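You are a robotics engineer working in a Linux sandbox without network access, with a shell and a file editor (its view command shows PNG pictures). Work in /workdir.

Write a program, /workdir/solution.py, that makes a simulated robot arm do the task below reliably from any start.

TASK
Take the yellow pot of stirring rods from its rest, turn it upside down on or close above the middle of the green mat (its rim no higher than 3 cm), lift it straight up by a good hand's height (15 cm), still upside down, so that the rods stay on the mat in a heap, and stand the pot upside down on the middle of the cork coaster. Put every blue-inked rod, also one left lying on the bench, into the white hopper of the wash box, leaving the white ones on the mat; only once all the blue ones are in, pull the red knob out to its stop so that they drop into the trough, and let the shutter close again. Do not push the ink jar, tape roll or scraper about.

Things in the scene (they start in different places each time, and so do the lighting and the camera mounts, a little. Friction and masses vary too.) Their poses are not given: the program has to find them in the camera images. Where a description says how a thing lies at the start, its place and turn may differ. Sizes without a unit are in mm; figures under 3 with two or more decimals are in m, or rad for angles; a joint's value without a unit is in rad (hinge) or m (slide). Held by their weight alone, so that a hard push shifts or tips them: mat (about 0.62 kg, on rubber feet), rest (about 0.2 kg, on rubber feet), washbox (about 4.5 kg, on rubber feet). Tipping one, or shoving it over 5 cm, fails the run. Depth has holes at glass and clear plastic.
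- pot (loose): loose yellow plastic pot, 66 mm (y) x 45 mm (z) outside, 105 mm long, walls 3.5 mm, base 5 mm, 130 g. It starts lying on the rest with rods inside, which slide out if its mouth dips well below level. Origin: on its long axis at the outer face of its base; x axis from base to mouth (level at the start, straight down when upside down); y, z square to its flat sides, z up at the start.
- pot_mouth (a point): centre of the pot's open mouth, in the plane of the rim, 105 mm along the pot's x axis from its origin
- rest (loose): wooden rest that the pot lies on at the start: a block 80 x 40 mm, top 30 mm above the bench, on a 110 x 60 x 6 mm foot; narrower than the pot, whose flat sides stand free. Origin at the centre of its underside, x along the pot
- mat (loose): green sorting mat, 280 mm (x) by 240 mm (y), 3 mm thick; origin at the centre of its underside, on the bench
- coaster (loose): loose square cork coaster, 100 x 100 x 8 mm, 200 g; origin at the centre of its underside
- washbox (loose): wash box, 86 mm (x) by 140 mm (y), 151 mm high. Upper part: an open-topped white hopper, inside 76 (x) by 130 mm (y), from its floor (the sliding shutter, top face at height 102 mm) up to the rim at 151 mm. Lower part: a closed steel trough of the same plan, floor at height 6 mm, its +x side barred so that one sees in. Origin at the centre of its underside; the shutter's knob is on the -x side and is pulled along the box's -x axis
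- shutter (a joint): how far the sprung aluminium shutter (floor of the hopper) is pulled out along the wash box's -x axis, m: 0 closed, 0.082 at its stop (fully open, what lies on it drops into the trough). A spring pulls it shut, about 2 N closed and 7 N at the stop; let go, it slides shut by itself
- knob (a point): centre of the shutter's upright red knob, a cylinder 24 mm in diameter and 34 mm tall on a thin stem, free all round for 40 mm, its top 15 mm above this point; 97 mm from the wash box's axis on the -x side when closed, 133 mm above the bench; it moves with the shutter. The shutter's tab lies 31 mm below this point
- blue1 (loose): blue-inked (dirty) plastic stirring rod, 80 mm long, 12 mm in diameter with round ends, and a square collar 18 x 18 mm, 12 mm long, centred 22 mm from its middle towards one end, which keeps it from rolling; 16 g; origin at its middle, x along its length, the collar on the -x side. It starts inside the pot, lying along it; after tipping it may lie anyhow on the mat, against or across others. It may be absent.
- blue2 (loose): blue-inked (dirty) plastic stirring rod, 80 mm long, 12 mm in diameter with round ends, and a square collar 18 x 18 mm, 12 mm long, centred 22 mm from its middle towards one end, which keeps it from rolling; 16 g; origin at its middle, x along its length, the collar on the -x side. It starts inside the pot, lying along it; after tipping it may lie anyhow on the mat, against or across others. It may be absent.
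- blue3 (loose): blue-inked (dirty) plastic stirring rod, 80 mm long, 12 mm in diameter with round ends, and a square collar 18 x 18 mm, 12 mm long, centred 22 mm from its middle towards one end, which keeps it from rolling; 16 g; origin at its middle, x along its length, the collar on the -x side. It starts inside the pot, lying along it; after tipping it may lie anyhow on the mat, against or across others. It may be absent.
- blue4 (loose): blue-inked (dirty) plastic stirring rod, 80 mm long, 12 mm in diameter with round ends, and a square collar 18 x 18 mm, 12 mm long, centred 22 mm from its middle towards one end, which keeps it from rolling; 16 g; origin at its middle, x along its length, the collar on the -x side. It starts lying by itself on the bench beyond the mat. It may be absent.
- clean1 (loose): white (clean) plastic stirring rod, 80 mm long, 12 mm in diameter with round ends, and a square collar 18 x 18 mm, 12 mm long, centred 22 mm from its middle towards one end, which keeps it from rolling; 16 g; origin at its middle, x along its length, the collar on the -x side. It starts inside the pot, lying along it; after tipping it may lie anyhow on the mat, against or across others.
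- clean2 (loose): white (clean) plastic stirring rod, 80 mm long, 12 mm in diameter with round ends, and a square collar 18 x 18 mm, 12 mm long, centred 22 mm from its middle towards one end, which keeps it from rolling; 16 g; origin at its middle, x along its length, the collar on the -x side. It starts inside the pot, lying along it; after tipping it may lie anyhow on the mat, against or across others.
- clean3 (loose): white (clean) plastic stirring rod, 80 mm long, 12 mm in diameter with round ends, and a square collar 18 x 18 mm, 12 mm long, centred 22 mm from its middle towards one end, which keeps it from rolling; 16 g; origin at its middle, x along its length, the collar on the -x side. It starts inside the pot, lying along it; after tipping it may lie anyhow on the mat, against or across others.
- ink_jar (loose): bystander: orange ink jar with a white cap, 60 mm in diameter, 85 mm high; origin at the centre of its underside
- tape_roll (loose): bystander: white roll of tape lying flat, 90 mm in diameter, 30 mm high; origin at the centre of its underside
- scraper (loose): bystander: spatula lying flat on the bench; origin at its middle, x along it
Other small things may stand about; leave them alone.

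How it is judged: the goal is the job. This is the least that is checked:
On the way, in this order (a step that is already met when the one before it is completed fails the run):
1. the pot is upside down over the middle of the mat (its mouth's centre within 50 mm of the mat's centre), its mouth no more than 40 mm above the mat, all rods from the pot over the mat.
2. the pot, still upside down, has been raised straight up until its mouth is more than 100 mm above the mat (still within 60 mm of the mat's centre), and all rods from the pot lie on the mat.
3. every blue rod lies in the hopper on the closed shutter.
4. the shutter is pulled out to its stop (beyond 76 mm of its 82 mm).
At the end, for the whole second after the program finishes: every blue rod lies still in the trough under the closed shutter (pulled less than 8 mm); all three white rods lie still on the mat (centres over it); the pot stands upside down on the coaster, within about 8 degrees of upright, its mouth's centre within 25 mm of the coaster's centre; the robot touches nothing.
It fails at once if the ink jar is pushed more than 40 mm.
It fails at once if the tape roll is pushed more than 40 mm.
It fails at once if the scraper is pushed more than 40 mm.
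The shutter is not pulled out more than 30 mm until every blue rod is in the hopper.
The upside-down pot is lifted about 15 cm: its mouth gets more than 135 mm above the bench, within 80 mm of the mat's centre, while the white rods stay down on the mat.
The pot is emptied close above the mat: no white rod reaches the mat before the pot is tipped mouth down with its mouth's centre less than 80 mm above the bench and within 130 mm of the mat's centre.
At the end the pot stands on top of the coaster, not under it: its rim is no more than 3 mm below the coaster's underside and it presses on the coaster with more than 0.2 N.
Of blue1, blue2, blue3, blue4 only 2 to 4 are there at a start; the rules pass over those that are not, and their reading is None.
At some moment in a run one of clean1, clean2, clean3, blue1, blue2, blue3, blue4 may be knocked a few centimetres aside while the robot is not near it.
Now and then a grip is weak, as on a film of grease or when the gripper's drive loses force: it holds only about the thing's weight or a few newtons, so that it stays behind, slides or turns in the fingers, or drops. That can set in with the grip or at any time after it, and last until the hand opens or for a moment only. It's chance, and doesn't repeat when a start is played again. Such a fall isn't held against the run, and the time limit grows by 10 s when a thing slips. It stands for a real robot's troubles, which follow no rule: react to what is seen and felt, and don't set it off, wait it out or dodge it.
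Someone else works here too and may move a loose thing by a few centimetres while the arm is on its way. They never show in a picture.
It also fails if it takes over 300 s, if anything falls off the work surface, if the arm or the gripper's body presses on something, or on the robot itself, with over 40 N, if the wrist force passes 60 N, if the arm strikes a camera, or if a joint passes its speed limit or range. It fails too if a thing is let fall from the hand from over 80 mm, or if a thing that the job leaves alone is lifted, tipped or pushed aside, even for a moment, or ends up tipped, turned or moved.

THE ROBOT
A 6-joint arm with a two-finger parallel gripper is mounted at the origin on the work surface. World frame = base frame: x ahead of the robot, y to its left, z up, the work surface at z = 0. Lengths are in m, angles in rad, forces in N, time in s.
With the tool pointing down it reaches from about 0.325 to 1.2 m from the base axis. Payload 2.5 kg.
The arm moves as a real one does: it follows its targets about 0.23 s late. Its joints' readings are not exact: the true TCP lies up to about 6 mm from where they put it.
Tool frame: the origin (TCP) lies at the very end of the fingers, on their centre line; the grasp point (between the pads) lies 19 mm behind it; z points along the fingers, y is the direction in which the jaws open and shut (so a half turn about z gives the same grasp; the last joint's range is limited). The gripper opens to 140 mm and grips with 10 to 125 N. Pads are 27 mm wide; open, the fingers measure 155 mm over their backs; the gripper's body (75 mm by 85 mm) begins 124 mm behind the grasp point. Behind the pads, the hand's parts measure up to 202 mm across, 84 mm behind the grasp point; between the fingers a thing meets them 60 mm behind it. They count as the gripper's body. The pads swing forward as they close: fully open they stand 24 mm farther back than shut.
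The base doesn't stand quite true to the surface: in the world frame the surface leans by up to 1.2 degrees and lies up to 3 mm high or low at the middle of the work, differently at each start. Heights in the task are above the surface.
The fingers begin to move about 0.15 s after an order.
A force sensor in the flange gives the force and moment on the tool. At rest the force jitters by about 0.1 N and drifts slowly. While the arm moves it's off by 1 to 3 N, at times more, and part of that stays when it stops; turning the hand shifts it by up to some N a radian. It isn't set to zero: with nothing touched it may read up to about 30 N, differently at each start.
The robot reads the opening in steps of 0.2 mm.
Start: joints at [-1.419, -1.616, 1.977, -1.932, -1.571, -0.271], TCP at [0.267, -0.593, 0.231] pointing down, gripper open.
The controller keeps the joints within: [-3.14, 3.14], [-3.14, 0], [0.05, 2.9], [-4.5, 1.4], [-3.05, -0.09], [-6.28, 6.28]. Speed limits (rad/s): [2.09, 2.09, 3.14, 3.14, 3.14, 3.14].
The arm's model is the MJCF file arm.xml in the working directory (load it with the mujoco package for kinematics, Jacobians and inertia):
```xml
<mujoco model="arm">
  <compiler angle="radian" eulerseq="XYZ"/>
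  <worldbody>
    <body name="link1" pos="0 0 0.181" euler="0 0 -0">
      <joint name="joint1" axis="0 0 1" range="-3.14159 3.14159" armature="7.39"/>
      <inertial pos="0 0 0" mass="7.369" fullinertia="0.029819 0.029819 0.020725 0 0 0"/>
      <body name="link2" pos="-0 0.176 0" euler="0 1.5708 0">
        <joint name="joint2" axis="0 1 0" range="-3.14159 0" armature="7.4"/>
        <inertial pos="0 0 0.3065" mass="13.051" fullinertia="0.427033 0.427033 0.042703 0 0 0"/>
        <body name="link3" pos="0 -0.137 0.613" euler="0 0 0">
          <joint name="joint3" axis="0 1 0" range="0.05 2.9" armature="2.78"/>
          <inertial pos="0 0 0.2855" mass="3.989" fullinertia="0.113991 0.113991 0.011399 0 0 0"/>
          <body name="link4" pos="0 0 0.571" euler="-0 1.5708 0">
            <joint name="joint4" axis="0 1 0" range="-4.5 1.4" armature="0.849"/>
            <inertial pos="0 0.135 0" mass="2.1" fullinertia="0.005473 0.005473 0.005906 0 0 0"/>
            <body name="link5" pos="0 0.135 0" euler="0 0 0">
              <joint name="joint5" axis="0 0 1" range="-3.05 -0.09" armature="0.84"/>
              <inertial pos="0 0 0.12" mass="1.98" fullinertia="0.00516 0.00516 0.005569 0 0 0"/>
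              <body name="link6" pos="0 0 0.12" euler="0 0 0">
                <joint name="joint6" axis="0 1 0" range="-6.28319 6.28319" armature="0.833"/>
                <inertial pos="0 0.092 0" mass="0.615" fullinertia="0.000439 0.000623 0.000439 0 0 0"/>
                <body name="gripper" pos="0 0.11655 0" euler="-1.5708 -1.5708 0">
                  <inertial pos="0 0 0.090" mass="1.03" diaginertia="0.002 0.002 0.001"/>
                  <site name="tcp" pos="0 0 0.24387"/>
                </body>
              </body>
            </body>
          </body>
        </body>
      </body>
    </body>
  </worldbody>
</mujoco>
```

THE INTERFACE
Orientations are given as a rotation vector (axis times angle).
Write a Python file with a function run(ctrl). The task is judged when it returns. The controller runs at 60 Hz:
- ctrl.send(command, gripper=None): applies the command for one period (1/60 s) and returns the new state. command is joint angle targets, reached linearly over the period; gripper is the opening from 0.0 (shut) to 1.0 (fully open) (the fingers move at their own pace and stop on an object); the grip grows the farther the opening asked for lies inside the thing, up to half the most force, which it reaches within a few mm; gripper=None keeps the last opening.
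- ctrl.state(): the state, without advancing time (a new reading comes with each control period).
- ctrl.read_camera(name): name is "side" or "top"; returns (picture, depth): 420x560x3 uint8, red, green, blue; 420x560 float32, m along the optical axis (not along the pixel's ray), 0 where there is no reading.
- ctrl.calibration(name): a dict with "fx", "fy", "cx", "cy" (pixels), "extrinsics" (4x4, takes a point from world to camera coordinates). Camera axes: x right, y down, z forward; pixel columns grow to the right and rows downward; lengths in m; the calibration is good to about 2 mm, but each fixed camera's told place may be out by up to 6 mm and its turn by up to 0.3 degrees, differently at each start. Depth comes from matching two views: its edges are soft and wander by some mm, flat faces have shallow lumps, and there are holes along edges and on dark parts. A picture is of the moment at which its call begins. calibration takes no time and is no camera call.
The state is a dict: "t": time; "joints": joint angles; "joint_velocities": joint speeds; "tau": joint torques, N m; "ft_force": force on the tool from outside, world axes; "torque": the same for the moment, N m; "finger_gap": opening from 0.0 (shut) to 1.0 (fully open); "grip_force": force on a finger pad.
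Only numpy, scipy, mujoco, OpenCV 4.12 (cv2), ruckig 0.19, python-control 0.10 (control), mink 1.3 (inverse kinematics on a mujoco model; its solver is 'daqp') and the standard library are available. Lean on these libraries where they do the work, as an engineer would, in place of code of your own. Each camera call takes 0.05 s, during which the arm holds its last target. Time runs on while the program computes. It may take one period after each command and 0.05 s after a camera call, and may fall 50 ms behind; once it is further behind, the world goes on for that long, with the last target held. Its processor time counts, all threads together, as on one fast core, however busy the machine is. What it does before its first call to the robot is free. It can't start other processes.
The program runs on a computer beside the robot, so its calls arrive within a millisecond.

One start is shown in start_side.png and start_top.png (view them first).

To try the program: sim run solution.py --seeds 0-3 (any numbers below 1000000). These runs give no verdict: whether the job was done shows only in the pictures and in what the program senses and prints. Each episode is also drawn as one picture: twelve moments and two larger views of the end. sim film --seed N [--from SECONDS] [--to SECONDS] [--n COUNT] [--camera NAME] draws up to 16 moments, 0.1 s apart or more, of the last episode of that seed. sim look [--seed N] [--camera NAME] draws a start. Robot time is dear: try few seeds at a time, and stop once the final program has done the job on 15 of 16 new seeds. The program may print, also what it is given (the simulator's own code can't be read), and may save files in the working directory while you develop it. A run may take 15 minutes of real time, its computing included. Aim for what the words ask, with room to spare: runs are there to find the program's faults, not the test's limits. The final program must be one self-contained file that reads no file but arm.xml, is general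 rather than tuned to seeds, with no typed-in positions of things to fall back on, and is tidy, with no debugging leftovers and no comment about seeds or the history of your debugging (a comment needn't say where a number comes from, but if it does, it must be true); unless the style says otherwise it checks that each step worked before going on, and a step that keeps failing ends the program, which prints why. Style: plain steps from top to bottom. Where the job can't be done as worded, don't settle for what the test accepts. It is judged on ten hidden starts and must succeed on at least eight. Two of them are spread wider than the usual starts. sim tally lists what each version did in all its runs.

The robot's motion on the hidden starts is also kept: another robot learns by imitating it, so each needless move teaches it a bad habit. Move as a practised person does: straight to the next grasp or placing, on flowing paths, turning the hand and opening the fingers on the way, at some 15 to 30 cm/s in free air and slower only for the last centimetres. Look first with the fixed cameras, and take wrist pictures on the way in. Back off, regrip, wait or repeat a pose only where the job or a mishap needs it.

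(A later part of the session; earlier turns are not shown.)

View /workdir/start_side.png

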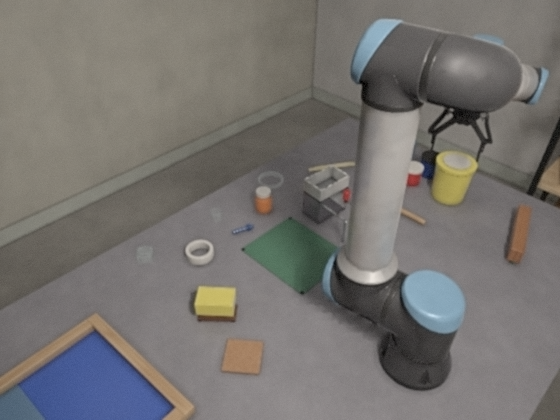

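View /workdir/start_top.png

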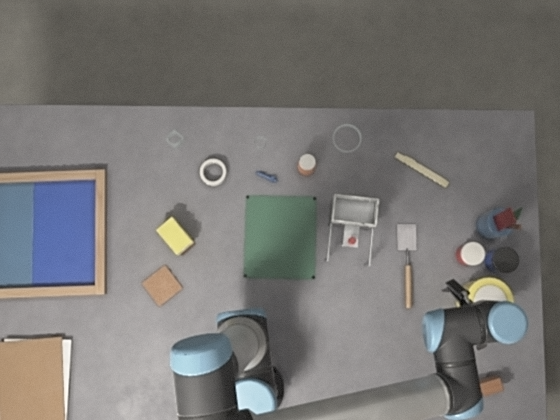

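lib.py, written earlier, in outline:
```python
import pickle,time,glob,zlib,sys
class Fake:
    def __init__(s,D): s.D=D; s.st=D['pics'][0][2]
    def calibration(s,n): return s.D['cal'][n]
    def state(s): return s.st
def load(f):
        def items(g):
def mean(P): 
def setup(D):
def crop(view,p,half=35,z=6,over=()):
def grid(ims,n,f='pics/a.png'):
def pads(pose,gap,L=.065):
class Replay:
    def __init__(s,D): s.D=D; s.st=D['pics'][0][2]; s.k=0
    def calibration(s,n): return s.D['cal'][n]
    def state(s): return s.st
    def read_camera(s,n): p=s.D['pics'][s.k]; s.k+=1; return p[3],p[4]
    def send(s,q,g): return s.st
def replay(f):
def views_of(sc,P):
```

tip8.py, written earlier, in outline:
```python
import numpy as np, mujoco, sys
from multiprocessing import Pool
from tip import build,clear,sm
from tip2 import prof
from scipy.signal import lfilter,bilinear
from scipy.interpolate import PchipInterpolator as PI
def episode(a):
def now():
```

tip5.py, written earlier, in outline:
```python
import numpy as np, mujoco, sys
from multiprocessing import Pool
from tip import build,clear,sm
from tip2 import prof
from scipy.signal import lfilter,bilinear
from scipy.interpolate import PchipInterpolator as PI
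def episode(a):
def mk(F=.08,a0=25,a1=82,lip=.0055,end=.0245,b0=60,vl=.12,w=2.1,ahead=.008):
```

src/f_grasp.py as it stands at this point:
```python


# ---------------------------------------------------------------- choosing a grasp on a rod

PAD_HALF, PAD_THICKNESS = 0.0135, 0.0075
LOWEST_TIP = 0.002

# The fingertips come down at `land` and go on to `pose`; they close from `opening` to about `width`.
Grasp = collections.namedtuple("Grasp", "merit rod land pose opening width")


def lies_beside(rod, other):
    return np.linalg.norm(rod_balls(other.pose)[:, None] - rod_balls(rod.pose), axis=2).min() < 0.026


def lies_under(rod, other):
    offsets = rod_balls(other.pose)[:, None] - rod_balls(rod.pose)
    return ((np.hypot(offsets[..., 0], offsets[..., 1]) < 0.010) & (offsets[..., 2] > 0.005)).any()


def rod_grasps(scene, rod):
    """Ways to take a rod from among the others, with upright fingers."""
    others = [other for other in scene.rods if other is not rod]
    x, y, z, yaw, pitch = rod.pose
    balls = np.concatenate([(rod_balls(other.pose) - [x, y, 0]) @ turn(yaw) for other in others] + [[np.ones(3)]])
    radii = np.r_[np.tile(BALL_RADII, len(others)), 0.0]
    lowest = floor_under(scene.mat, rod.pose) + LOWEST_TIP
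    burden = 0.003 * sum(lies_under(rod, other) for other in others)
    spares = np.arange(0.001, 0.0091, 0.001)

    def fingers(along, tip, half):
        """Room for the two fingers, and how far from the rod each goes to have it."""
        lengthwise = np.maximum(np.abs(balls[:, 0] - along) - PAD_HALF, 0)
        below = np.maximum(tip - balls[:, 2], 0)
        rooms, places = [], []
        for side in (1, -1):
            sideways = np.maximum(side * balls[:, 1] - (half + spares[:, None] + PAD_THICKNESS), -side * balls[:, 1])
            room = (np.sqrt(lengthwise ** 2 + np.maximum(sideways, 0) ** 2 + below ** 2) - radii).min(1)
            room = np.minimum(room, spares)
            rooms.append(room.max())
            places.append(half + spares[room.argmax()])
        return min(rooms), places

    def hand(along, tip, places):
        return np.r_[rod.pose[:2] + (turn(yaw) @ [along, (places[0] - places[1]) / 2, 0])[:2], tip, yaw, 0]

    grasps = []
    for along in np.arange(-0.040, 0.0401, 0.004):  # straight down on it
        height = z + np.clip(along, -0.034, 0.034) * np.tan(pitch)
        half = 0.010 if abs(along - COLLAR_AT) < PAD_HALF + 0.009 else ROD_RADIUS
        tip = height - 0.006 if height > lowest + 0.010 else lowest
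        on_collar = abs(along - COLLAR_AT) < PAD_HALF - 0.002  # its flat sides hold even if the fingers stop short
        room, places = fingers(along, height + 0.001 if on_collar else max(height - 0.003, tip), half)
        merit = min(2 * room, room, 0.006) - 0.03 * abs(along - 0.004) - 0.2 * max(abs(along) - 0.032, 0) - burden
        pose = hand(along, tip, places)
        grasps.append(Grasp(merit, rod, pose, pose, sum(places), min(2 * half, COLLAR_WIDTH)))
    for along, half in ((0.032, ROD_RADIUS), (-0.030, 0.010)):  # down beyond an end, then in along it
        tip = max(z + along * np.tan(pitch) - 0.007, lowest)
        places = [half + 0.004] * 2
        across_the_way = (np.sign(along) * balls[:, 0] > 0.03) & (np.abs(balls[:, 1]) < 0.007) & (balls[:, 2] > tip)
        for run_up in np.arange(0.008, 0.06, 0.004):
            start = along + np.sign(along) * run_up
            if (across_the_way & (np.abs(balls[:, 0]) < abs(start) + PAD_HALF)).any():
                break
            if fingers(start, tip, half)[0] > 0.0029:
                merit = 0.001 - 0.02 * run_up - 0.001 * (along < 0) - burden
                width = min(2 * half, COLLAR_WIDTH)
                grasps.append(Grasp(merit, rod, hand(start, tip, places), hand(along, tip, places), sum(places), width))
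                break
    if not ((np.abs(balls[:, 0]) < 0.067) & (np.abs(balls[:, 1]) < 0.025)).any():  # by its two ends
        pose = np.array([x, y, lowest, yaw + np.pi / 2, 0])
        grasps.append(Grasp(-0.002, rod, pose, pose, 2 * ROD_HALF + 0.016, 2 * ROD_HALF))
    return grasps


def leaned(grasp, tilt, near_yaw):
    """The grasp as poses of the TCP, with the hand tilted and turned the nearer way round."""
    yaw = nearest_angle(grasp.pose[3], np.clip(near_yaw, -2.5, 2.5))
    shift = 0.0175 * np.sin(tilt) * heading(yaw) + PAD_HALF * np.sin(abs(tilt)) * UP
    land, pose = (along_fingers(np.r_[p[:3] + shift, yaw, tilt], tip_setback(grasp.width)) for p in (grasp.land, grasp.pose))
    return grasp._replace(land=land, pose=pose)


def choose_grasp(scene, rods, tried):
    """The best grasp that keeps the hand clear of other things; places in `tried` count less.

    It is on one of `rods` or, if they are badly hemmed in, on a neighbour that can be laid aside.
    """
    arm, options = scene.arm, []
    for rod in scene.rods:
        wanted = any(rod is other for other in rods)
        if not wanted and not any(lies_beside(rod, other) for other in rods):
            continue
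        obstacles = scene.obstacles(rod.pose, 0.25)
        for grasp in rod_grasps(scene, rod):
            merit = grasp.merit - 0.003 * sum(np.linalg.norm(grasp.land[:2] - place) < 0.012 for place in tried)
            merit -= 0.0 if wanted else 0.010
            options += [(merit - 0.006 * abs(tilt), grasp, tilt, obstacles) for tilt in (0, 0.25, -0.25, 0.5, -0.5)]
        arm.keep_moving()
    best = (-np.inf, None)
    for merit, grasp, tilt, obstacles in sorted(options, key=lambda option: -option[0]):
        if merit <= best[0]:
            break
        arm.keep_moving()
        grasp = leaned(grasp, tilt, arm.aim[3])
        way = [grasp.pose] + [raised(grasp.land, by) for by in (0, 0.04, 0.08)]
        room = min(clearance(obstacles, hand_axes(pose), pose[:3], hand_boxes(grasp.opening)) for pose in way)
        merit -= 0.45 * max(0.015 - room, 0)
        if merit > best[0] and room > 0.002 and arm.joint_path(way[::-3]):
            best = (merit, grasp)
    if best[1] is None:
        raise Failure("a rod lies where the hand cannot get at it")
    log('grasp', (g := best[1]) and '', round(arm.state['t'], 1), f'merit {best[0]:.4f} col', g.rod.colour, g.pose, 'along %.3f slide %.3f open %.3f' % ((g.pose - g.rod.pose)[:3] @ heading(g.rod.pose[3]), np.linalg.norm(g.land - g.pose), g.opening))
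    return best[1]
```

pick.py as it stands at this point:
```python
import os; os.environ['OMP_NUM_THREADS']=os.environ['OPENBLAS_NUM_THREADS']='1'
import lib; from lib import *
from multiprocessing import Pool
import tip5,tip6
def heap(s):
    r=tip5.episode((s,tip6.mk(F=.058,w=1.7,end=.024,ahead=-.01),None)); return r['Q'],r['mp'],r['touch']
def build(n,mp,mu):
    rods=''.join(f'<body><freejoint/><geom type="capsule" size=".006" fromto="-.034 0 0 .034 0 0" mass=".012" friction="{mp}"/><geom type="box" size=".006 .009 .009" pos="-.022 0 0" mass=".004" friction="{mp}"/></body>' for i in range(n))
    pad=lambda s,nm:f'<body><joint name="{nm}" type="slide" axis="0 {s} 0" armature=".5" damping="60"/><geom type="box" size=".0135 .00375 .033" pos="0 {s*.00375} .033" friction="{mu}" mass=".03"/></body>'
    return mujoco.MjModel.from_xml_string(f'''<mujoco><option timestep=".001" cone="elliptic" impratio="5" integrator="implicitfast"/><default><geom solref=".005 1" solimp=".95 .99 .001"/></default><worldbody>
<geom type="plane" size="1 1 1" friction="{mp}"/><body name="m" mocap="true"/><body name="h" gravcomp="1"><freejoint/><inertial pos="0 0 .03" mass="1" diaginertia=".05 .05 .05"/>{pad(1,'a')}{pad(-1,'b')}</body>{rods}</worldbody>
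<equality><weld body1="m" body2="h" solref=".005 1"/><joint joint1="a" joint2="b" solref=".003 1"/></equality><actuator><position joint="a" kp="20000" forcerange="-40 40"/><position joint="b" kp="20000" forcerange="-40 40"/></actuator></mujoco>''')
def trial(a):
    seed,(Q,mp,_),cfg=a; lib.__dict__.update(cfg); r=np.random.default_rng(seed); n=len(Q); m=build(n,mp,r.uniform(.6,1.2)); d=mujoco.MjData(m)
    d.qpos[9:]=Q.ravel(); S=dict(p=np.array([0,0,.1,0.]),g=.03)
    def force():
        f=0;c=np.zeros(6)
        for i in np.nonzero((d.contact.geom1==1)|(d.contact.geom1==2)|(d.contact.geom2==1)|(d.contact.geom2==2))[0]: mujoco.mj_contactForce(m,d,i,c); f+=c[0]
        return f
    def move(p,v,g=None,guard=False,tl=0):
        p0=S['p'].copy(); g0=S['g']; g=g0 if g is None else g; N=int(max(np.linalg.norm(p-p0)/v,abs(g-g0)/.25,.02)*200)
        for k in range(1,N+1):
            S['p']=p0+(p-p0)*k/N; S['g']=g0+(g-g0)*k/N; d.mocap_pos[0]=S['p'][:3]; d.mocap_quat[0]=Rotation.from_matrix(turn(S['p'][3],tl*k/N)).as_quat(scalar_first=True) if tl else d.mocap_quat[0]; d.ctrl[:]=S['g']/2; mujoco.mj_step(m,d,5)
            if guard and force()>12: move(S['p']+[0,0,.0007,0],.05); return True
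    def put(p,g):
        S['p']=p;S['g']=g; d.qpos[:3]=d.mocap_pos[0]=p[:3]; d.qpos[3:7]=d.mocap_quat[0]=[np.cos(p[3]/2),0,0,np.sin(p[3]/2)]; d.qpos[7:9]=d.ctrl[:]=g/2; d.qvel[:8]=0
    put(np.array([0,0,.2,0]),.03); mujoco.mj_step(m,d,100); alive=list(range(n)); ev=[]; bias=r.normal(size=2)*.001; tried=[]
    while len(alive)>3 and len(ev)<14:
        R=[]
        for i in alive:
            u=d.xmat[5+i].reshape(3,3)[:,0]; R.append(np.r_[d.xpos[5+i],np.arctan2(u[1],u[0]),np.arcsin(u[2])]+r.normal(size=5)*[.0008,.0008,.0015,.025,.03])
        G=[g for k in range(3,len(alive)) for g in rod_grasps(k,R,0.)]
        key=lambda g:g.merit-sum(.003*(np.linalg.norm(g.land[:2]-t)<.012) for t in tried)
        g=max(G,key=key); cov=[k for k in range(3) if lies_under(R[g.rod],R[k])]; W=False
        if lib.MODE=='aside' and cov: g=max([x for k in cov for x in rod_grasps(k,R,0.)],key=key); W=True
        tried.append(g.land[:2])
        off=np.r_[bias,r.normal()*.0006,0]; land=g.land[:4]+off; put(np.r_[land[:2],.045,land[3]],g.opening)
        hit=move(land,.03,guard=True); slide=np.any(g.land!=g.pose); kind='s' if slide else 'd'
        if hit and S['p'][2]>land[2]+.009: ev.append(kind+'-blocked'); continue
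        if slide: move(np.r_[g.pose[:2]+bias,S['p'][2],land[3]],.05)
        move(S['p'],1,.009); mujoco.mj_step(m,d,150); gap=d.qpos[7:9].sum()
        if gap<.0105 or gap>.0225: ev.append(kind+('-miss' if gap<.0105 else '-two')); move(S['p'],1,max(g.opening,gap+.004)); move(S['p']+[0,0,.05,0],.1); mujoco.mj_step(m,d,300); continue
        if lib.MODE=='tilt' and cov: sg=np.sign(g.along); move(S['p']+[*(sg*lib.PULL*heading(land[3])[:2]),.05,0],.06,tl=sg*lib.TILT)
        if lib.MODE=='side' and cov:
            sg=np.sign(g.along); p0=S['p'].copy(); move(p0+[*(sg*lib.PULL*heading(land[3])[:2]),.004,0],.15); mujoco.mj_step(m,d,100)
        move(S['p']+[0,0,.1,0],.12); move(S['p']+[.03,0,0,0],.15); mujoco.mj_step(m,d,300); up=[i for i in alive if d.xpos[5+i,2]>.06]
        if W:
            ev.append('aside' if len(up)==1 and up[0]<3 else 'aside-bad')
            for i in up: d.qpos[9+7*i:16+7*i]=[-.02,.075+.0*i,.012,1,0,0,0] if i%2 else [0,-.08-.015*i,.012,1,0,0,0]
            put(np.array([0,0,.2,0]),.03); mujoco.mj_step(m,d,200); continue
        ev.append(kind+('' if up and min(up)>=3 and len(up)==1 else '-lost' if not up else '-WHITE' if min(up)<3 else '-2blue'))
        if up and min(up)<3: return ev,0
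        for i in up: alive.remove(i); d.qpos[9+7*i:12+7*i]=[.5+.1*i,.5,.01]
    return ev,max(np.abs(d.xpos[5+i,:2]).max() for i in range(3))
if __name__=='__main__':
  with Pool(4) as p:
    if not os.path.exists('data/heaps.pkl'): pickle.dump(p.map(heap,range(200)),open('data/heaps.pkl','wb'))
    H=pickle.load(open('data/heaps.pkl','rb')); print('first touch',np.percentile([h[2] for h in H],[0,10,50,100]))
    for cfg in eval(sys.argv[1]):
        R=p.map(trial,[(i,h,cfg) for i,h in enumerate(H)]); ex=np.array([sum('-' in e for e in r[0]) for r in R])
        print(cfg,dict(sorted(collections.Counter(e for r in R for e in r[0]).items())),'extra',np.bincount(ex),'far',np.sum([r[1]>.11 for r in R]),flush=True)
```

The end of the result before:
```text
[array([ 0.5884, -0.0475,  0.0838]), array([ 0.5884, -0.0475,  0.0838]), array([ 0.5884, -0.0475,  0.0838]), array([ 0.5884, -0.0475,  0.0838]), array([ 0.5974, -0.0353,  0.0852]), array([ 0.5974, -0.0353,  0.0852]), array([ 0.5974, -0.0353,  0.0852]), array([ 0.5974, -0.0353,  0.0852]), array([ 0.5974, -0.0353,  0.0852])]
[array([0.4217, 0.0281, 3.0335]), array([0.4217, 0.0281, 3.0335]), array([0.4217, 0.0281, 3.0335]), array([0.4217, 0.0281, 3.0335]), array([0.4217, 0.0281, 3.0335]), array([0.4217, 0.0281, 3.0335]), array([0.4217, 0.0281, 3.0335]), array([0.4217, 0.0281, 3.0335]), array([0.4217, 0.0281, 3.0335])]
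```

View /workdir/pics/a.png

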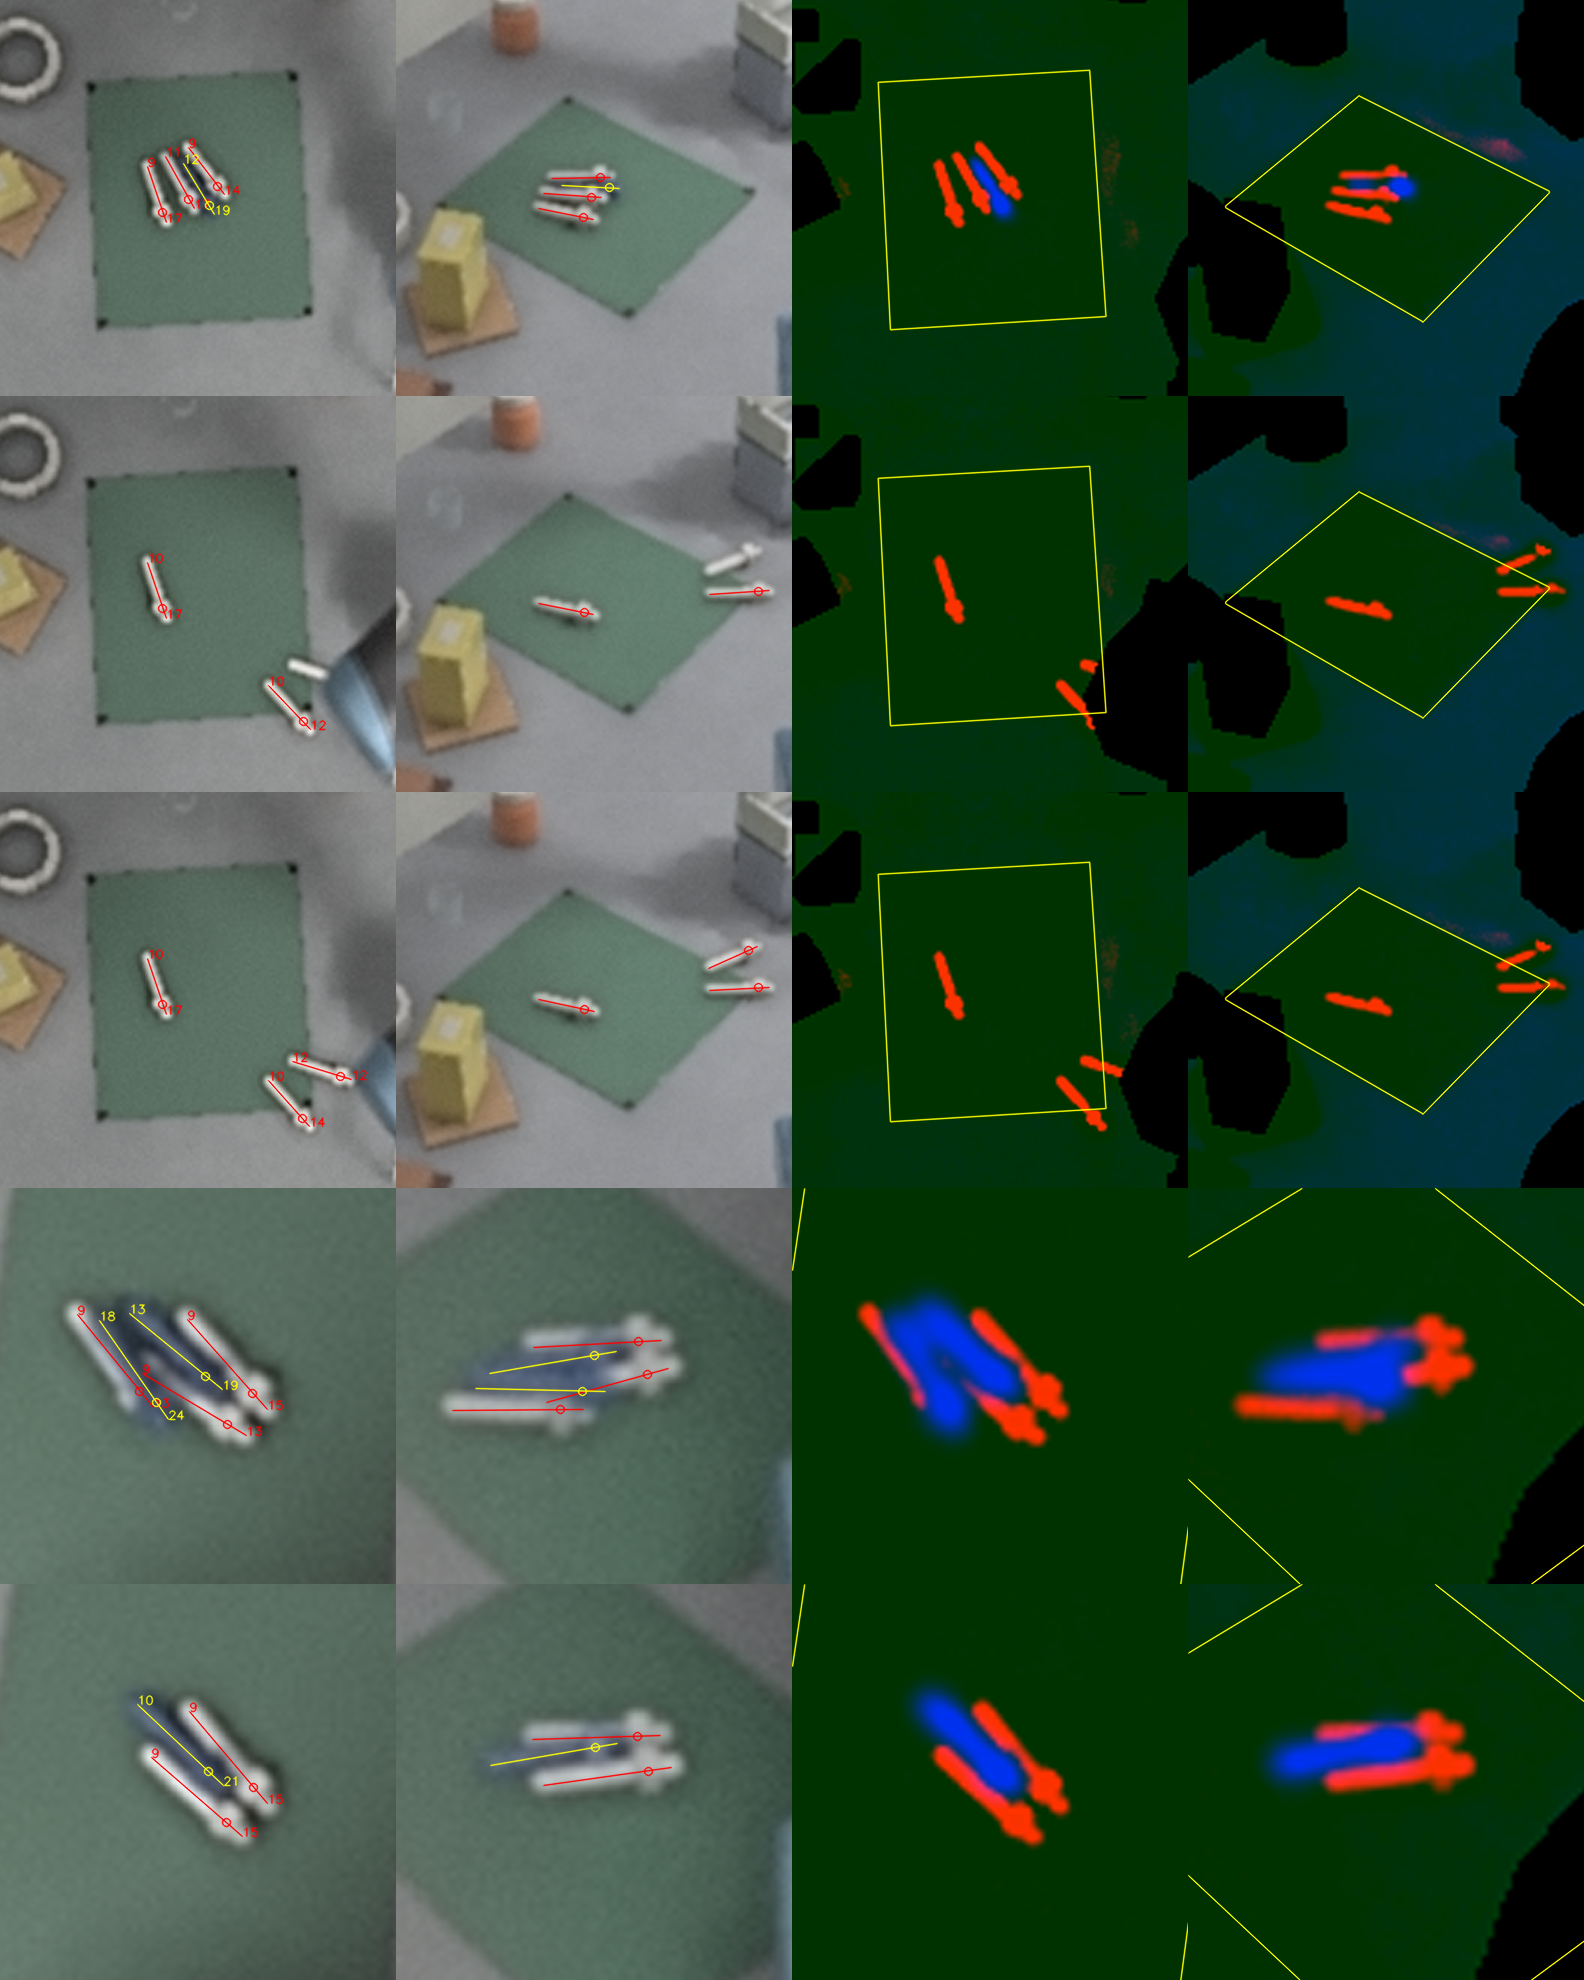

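```bash
cd /workdir; cat > t20.py <<'E'
from lib import *
ims=[]
for f in sorted(glob.glob('data/x[789]_*.log')):
    D,sc=replay(f[:-4]); N=D['notes']; m0=sc.mat
    j=[k for k,n in enumerate(N) if n['grain']!=0][0]-1; n=N[j]; sc.arm.bias=n['bias']; sc.arm.holding=True; sc.pot=n['pot']
    V=views_of(sc,D['pics'][slice(*n['k'])]); 
    for v in V: v.cover(v.hidden,[pot_shape(sc.pot,sc.pot_size+.01)])
    t=time.process_time(); fit=fit_patch(V,green,slab(MAT_SIZE),m0,[.02,.02,.1]); print(f,n['t'],'true',N[-1]['mat']-m0,'fit',fit.pose-m0,np.round(fit[1:],2),round(time.process_time()-t,2))
    if np.abs(N[-1]['mat']-m0).max()>.005: ims+=[crop(v,np.r_[m0[:2],0],70,3,[(slab(MAT_SIZE)(m0),(0,0,255)),(slab(MAT_SIZE)(fit.pose),(0,255,255))]) for v in V]
grid(ims,4)
E
python t20.py
```

View /workdir/pics/a.png

```text
data/x7_11845.log 9.075 true [ 0.  0. -0.] fit [-0.0002  0.0002  0.0035] [   0.97 5813.45    1.71] 0.04
data/x7_14462.log 8.3083 true [ 0.0168 -0.0091  0.0002] fit [ 0.0168 -0.0091  0.0002] [   0.98 6511.17  799.95] 0.05
data/x7_20054.log 8.6833 true [ 0. -0. -0.] fit [ 0.0005 -0.0002  0.0003] [   0.98 8999.33    1.35] 0.03
data/x7_29729.log 8.5 true [-0.0001 -0.     -0.    ] fit [ 0.0006  0.     -0.004 ] [   0.97 6478.22    3.05] 0.03
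data/x8_11845.log 9.3333 true [ 0.  0. -0.] fit [-0.0002  0.0001  0.0033] [   0.98 5805.57    1.16] 0.04
data/x8_16112.log 8.5667 true [0. 0. 0.] fit [ 0.0005 -0.0009  0.0003] [   0.98 9743.67    9.05] 0.04
data/x8_20054.log 8.9333 true [ 0. -0. -0.] fit [ 0.0004 -0.0001  0.0006] [   0.98 9009.49    0.99] 0.03
data/x9_22971.log 8.825 true [0.0091 0.0122 0.0014] fit [0.0091 0.0122 0.0015] [   0.98 9431.6   964.55] 0.04
data/x9_24230.log 8.425 true [ 0. -0.  0.] fit [-0.0002 -0.001   0.0003] [   0.98 9566.03    9.47] 0.04
data/x9_26899.log 15.8333 true [-0.0183 -0.0107  0.0022] fit [-0.0183 -0.0108  0.0021] [   0.98 7988.39 1408.17] 0.05
data/x9_5909.log 16.1417 true [-0. -0. -0.] fit [-0.0007 -0.001   0.0035] [   0.98 9245.29   10.5 ] 0.03
```

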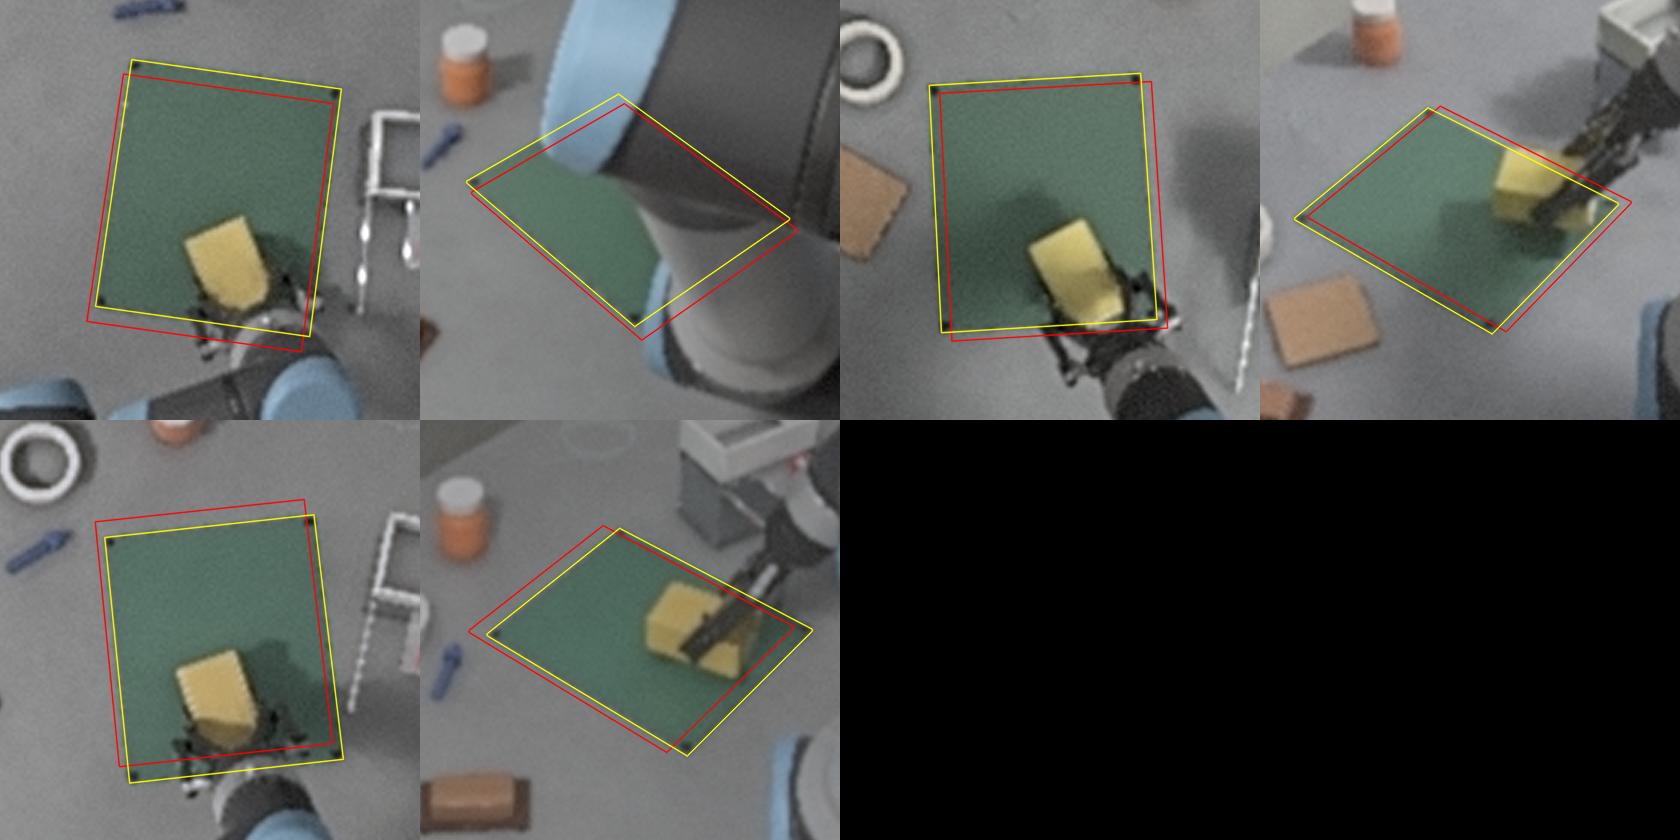

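```bash
cd /workdir; cat > src/f_grasp.py <<'E'


# ---------------------------------------------------------------- choosing a grasp on a rod

PAD_HALF, PAD_THICKNESS = 0.0135, 0.0075
LOWEST_TIP = 0.002
PARTING = 0.0

# The hand comes down at the first of `poses` and goes through the others, each with its opening.
# Then the fingers close on something about `width` wide.
Grasp = collections.namedtuple("Grasp", "merit rod poses openings width")


def lies_beside(rod, other):
    return np.linalg.norm(rod_balls(other.pose)[:, None] - rod_balls(rod.pose), axis=2).min() < 0.026


def lies_under(rod, other):
    offsets = rod_balls(other.pose)[:, None] - rod_balls(rod.pose)
    return ((np.hypot(offsets[..., 0], offsets[..., 1]) < 0.010) & (offsets[..., 2] > 0.005)).any()


class Surroundings:
    """The other rods as balls, measured along and across one rod, and the grasps with upright fingers that they allow."""

    def __init__(self, scene, rod):
        self.rod = rod
        others = [other for other in scene.rods if other is not rod]
        balls = np.array([rod_balls(other.pose) for other in others]).reshape(-1, len(BALLS_AT), 3)
        self.along, self.across, self.height = np.moveaxis((balls - [*rod.pose[:2], 0]) @ turn(rod.pose[3]), 2, 0)
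        self.lowest = floor_under(scene.mat, rod.pose) + LOWEST_TIP
        self.burden = 0.003 * sum(lies_under(rod, other) for other in others)

    def hand(self, along, tip, across=0.0):
        yaw = self.rod.pose[3]
        return np.r_[self.rod.pose[:2] + (turn(yaw) @ [along, across, 0])[:2], tip, yaw, 0]

    def axis_height(self, along):
        return self.rod.pose[2] + np.clip(along, -0.034, 0.034) * np.tan(self.rod.pose[4])

    def straight_down(self, along):
        """The fingers come down on either side of the rod, each as far out as gives it the most room."""
        height = self.axis_height(along)
        half = BALL_RADII.max() if abs(along - COLLAR_AT) < PAD_HALF + 0.009 else ROD_RADIUS
        on_collar = abs(along - COLLAR_AT) < PAD_HALF - 0.002  # its flat sides hold even if the fingers stop short
        deep_enough = height + 0.001 if on_collar else max(height - 0.003, self.lowest)
        lengthwise = np.maximum(np.abs(self.along - along) - PAD_HALF, 0)
        below = np.maximum(deep_enough - self.height, 0)
        spares, rooms, places = np.arange(0.001, 0.0091, 0.001), [], []
        for side in (1, -1):
            sideways = np.maximum(side * self.across - (half + spares[:, None, None] + PAD_THICKNESS), -side * self.across)
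            room = np.sqrt(lengthwise ** 2 + np.maximum(sideways, 0) ** 2 + below ** 2) - BALL_RADII
            room = np.minimum(room.min((1, 2), initial=1.0), spares)
            rooms.append(room.max())
            places.append(half + spares[room.argmax()])
        beneath = (lengthwise < 0.003) & (np.abs(self.across) < half + BALL_RADII)  # these must not be pinched too
        tip = height - 0.006 if height > self.lowest + 0.010 else self.lowest
        tip = np.clip((self.height + 2 * BALL_RADII - 0.010)[beneath].max(initial=0.0), tip, max(deep_enough, tip))
        merit = min(2 * min(rooms), *rooms, 0.006) - 0.03 * abs(along - 0.004) - 0.2 * max(abs(along) - 0.032, 0)
        pose = self.hand(along, tip, (places[0] - places[1]) / 2)
        return [Grasp(merit - self.burden, self.rod, [pose], [sum(places)], min(2 * half, COLLAR_WIDTH))]

    def parting(self, end):
        """The shut fingers go in at one end (1 tip, -1 collar) between the neighbours, part them and take the rod."""
        width = 2 * ROD_RADIUS if end > 0 else COLLAR_WIDTH
        tip = max(self.axis_height(end) - 0.007, self.lowest)
        aside = np.where(self.height + BALL_RADII > tip + 0.002, np.abs(self.across) - BALL_RADII, 1.0)
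        reach = end * self.along + BALL_RADII
        reaches = np.where(aside < width / 2 + 0.006 + PAD_THICKNESS, reach, 0).max(1, initial=0.0)
        front = (reaches[reaches > 0.022] - 0.010).min(initial=ROD_HALF + 0.002)  # of the shut fingers, once they are in
        in_the_way = np.maximum(PAD_THICKNESS + 0.001 - aside[(reach > front) & (self.along * end < 0.08)], 0).max(initial=0.0)
        pushed = max(ROD_HALF - front, 0)
        poses = [self.hand(end * (edge + PAD_HALF), tip) for edge in (ROD_HALF + 0.005, front, front, ROD_HALF - pushed - 0.023)]
        merit = PARTING - 0.06 * pushed - 0.001 * (end < 0) - 1.5 * in_the_way
        return [Grasp(merit - self.burden, self.rod, poses, [0.0, 0.0, width + 0.026, width + 0.011], width)]

    def by_the_ends(self):
        """The last resort for a rod that lies alone, but along a wall or too near the robot."""
        if ((np.abs(self.along) < 0.067) & (np.abs(self.across) < 0.025)).any():
            return []
        pose = self.hand(0, self.lowest) + [0, 0, 0, np.pi / 2, 0]
        return [Grasp(-0.002, self.rod, [pose], [2 * ROD_HALF + 0.016], 2 * ROD_HALF)]

    def grasps(self):
        straight = [grasp for along in np.arange(-0.040, 0.0401, 0.004) for grasp in self.straight_down(along)]
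        return straight + self.parting(1) + self.parting(-1) + self.by_the_ends()


def leaned(grasp, tilt, near_yaw):
    """The grasp as poses of the TCP, with the hand tilted and turned the nearer way round."""
    yaw = nearest_angle(grasp.poses[0][3], np.clip(near_yaw, -2.5, 2.5))
    shift = 0.0175 * np.sin(tilt) * heading(yaw) + PAD_HALF * np.sin(abs(tilt)) * UP  # keeps the pads' low corner on the rod
    return grasp._replace(poses=[along_fingers(np.r_[pose[:3] + shift, yaw, tilt], tip_setback(grasp.width))
                                 for pose in grasp.poses])


def choose_grasp(scene, rods, tried):
    """The best grasp that keeps the hand clear of other things; places in `tried` count less.

    It is on one of `rods` or, if they are badly hemmed in, on a neighbour that can be laid aside.
    """
    arm, options = scene.arm, []
    for rod in scene.rods:
        wanted = any(rod is other for other in rods)
        if not wanted and not any(lies_beside(rod, other) for other in rods):
            continue
        obstacles = scene.obstacles(rod.pose, 0.25)
        for grasp in Surroundings(scene, rod).grasps():
            merit = grasp.merit - (0.0 if wanted else 0.009)
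            merit -= 0.003 * sum(np.linalg.norm(grasp.poses[0][:2] - place) < 0.015 for place in tried)
            options += [(merit - 0.006 * abs(tilt), grasp, tilt, obstacles) for tilt in (0, 0.25, -0.25, 0.5, -0.5)]
        arm.keep_moving()
    best = (-np.inf, None)
    for merit, grasp, tilt, obstacles in sorted(options, key=lambda option: -option[0]):
        if merit <= best[0]:
            break
        arm.keep_moving()
        grasp = leaned(grasp, tilt, arm.aim[3])
        way = [raised(grasp.poses[0], by) for by in (0.08, 0.04, 0)] + grasp.poses[-1:]
        room = min(clearance(obstacles, hand_axes(pose), pose[:3], hand_boxes(max(grasp.openings))) for pose in way)
        merit -= 0.45 * max(0.015 - room, 0)
        if merit > best[0] and room > 0.002 and arm.joint_path(way[::3]):
            best = (merit, grasp)
    if best[1] is None:
        raise Failure("a rod lies where the hand cannot get at it")
    log('grasp', (g := best[1]) and '', round(arm.state['t'], 1), f'merit {best[0]:.4f} col', g.rod.colour, g.poses[-1], 'along %.3f steps %d open %.3f' % ((g.poses[-1] - g.rod.pose)[:3] @ heading(g.rod.pose[3]), len(g.poses), g.openings[-1]))
    return best[1]
E
python - <<'E'
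s=open('pick.py').read()
a=s.index("def heap(s)"); b=s.index("def build(")
s=s[:a]+'''import tip8,tip10,types
def heap(s):
    r=tip8.episode((s,tip10.S([-45,-45,-49,-66,-92,-108,-86,-28,20],[27,16,11,22,30,32,34,34,32],[0,22.5,40,43,45,50,62,78,90]),None)); return r['Q'],r['mp']+.1,r['touch']
'''+s[b:]
s=s.replace("import tip5,tip6\n","")
a=s.index("        G=[g for k"); b=s.index("if __name__")
s=s[:a]+'''        rods=[Rod(int(i>=3),p) for i,p in zip(alive,R)]; sc=types.SimpleNamespace(rods=rods,mat=np.array([9.,9,0])); blues=[x for x in rods if x.colour]
        G=[g for x in rods if x.colour or any(lies_beside(x,b) for b in blues) for g in Surroundings(sc,x).grasps()]
        g=max(G,key=lambda g:g.merit-.009*(1-g.rod.colour)-sum(.003*(np.linalg.norm(g.poses[0][:2]-t)<.015) for t in tried)); cov=any(lies_under(g.rod,o) for o in rods if o is not g.rod)
        tried.append(g.poses[0][:2]); off=np.r_[bias,r.normal()*.0006,0]; land=g.poses[0][:4]+off; put(np.r_[land[:2],.045,land[3]],g.openings[0])
        hit=move(land,.03,guard=True); kind=('p' if len(g.poses)>1 else 'd')+'W'*(1-g.rod.colour)
        if hit and S['p'][2]>land[2]+.009: ev.append(kind+'-blocked'); continue
        for P,o in list(zip(g.poses,g.openings))[1:]: move(S['p'],1,o); mujoco.mj_step(m,d,100); move(np.r_[P[:2]+bias,S['p'][2],land[3]],.05)
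        move(S['p'],1,.009); mujoco.mj_step(m,d,150); gap=d.qpos[7:9].sum()
        if gap<.0105 or gap>.0225: ev.append(kind+('-miss' if gap<.0105 else '-two')); move(S['p'],1,gap+.006); move(S['p']+[0,0,.05,0],.1); mujoco.mj_step(m,d,300); continue
        if cov: move(S['p']+[0,0,.05,0],.06,tl=np.sign((g.poses[-1]-g.rod.pose)[:3]@heading(land[3]))*.6)
        move(S['p']+[0,0,.1,0],.12); move(S['p']+[.03,0,0,0],.15); mujoco.mj_step(m,d,300); up=[i for i in alive if d.xpos[5+i,2]>.06]
        if up and min(up)<3:
            ev.append(kind+('-WHITE' if g.rod.colour else '-aside'))
            for k,i in enumerate(up): d.qpos[9+7*i:16+7*i]=[0,(.06+.025*k)*(-1)**len(ev),.012+.02*len(ev)%3*.01,1,0,0,0]
            put(np.array([0,0,.2,0]),.03); mujoco.mj_step(m,d,300); continue
        ev.append(kind+('' if len(up)==1 else '-lost' if not up else '-2blue'))
        if up: tried.clear()
        for i in up: alive.remove(i); d.qpos[9+7*i:12+7*i]=[.5+.1*i,.5,.01]
    return ev,max(np.abs(d.xpos[5+i,:2]).max() for i in range(3))
'''+s[b:]
open('pick.py','w').write(s)
E
rm data/heaps.pkl; time python pick.py "[dict(PARTING=x) for x in (-.05,-.002,0.,.002)]"
```

```text
first touch [33.2749 34.9322 37.1303 40.1713]
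{'PARTING': -0.05} {'d': 461, 'd-blocked': 37, 'd-lost': 21, 'd-miss': 19, 'd-two': 33, 'dW-aside': 16} extra [138  36  15   2   4   1   0   1   2   0   1] far 0
{'PARTING': -0.002} {'d': 420, 'd-blocked': 6, 'd-lost': 11, 'd-miss': 11, 'd-two': 34, 'dW-aside': 3, 'p': 41} extra [152  35  10   2   1] far 0
{'PARTING': 0.0} {'d': 393, 'd-blocked': 2, 'd-lost': 7, 'd-miss': 4, 'd-two': 34, 'dW-aside': 2, 'p': 68} extra [159  33   8] far 0
{'PARTING': 0.002} {'d': 340, 'd-lost': 1, 'd-miss': 2, 'd-two': 31, 'dW-aside': 1, 'p': 121, 'p-miss': 3} extra [169  25   5   1] far 0

real	1m6.252s
user	4m6.317s
sys	0m0.462s
```

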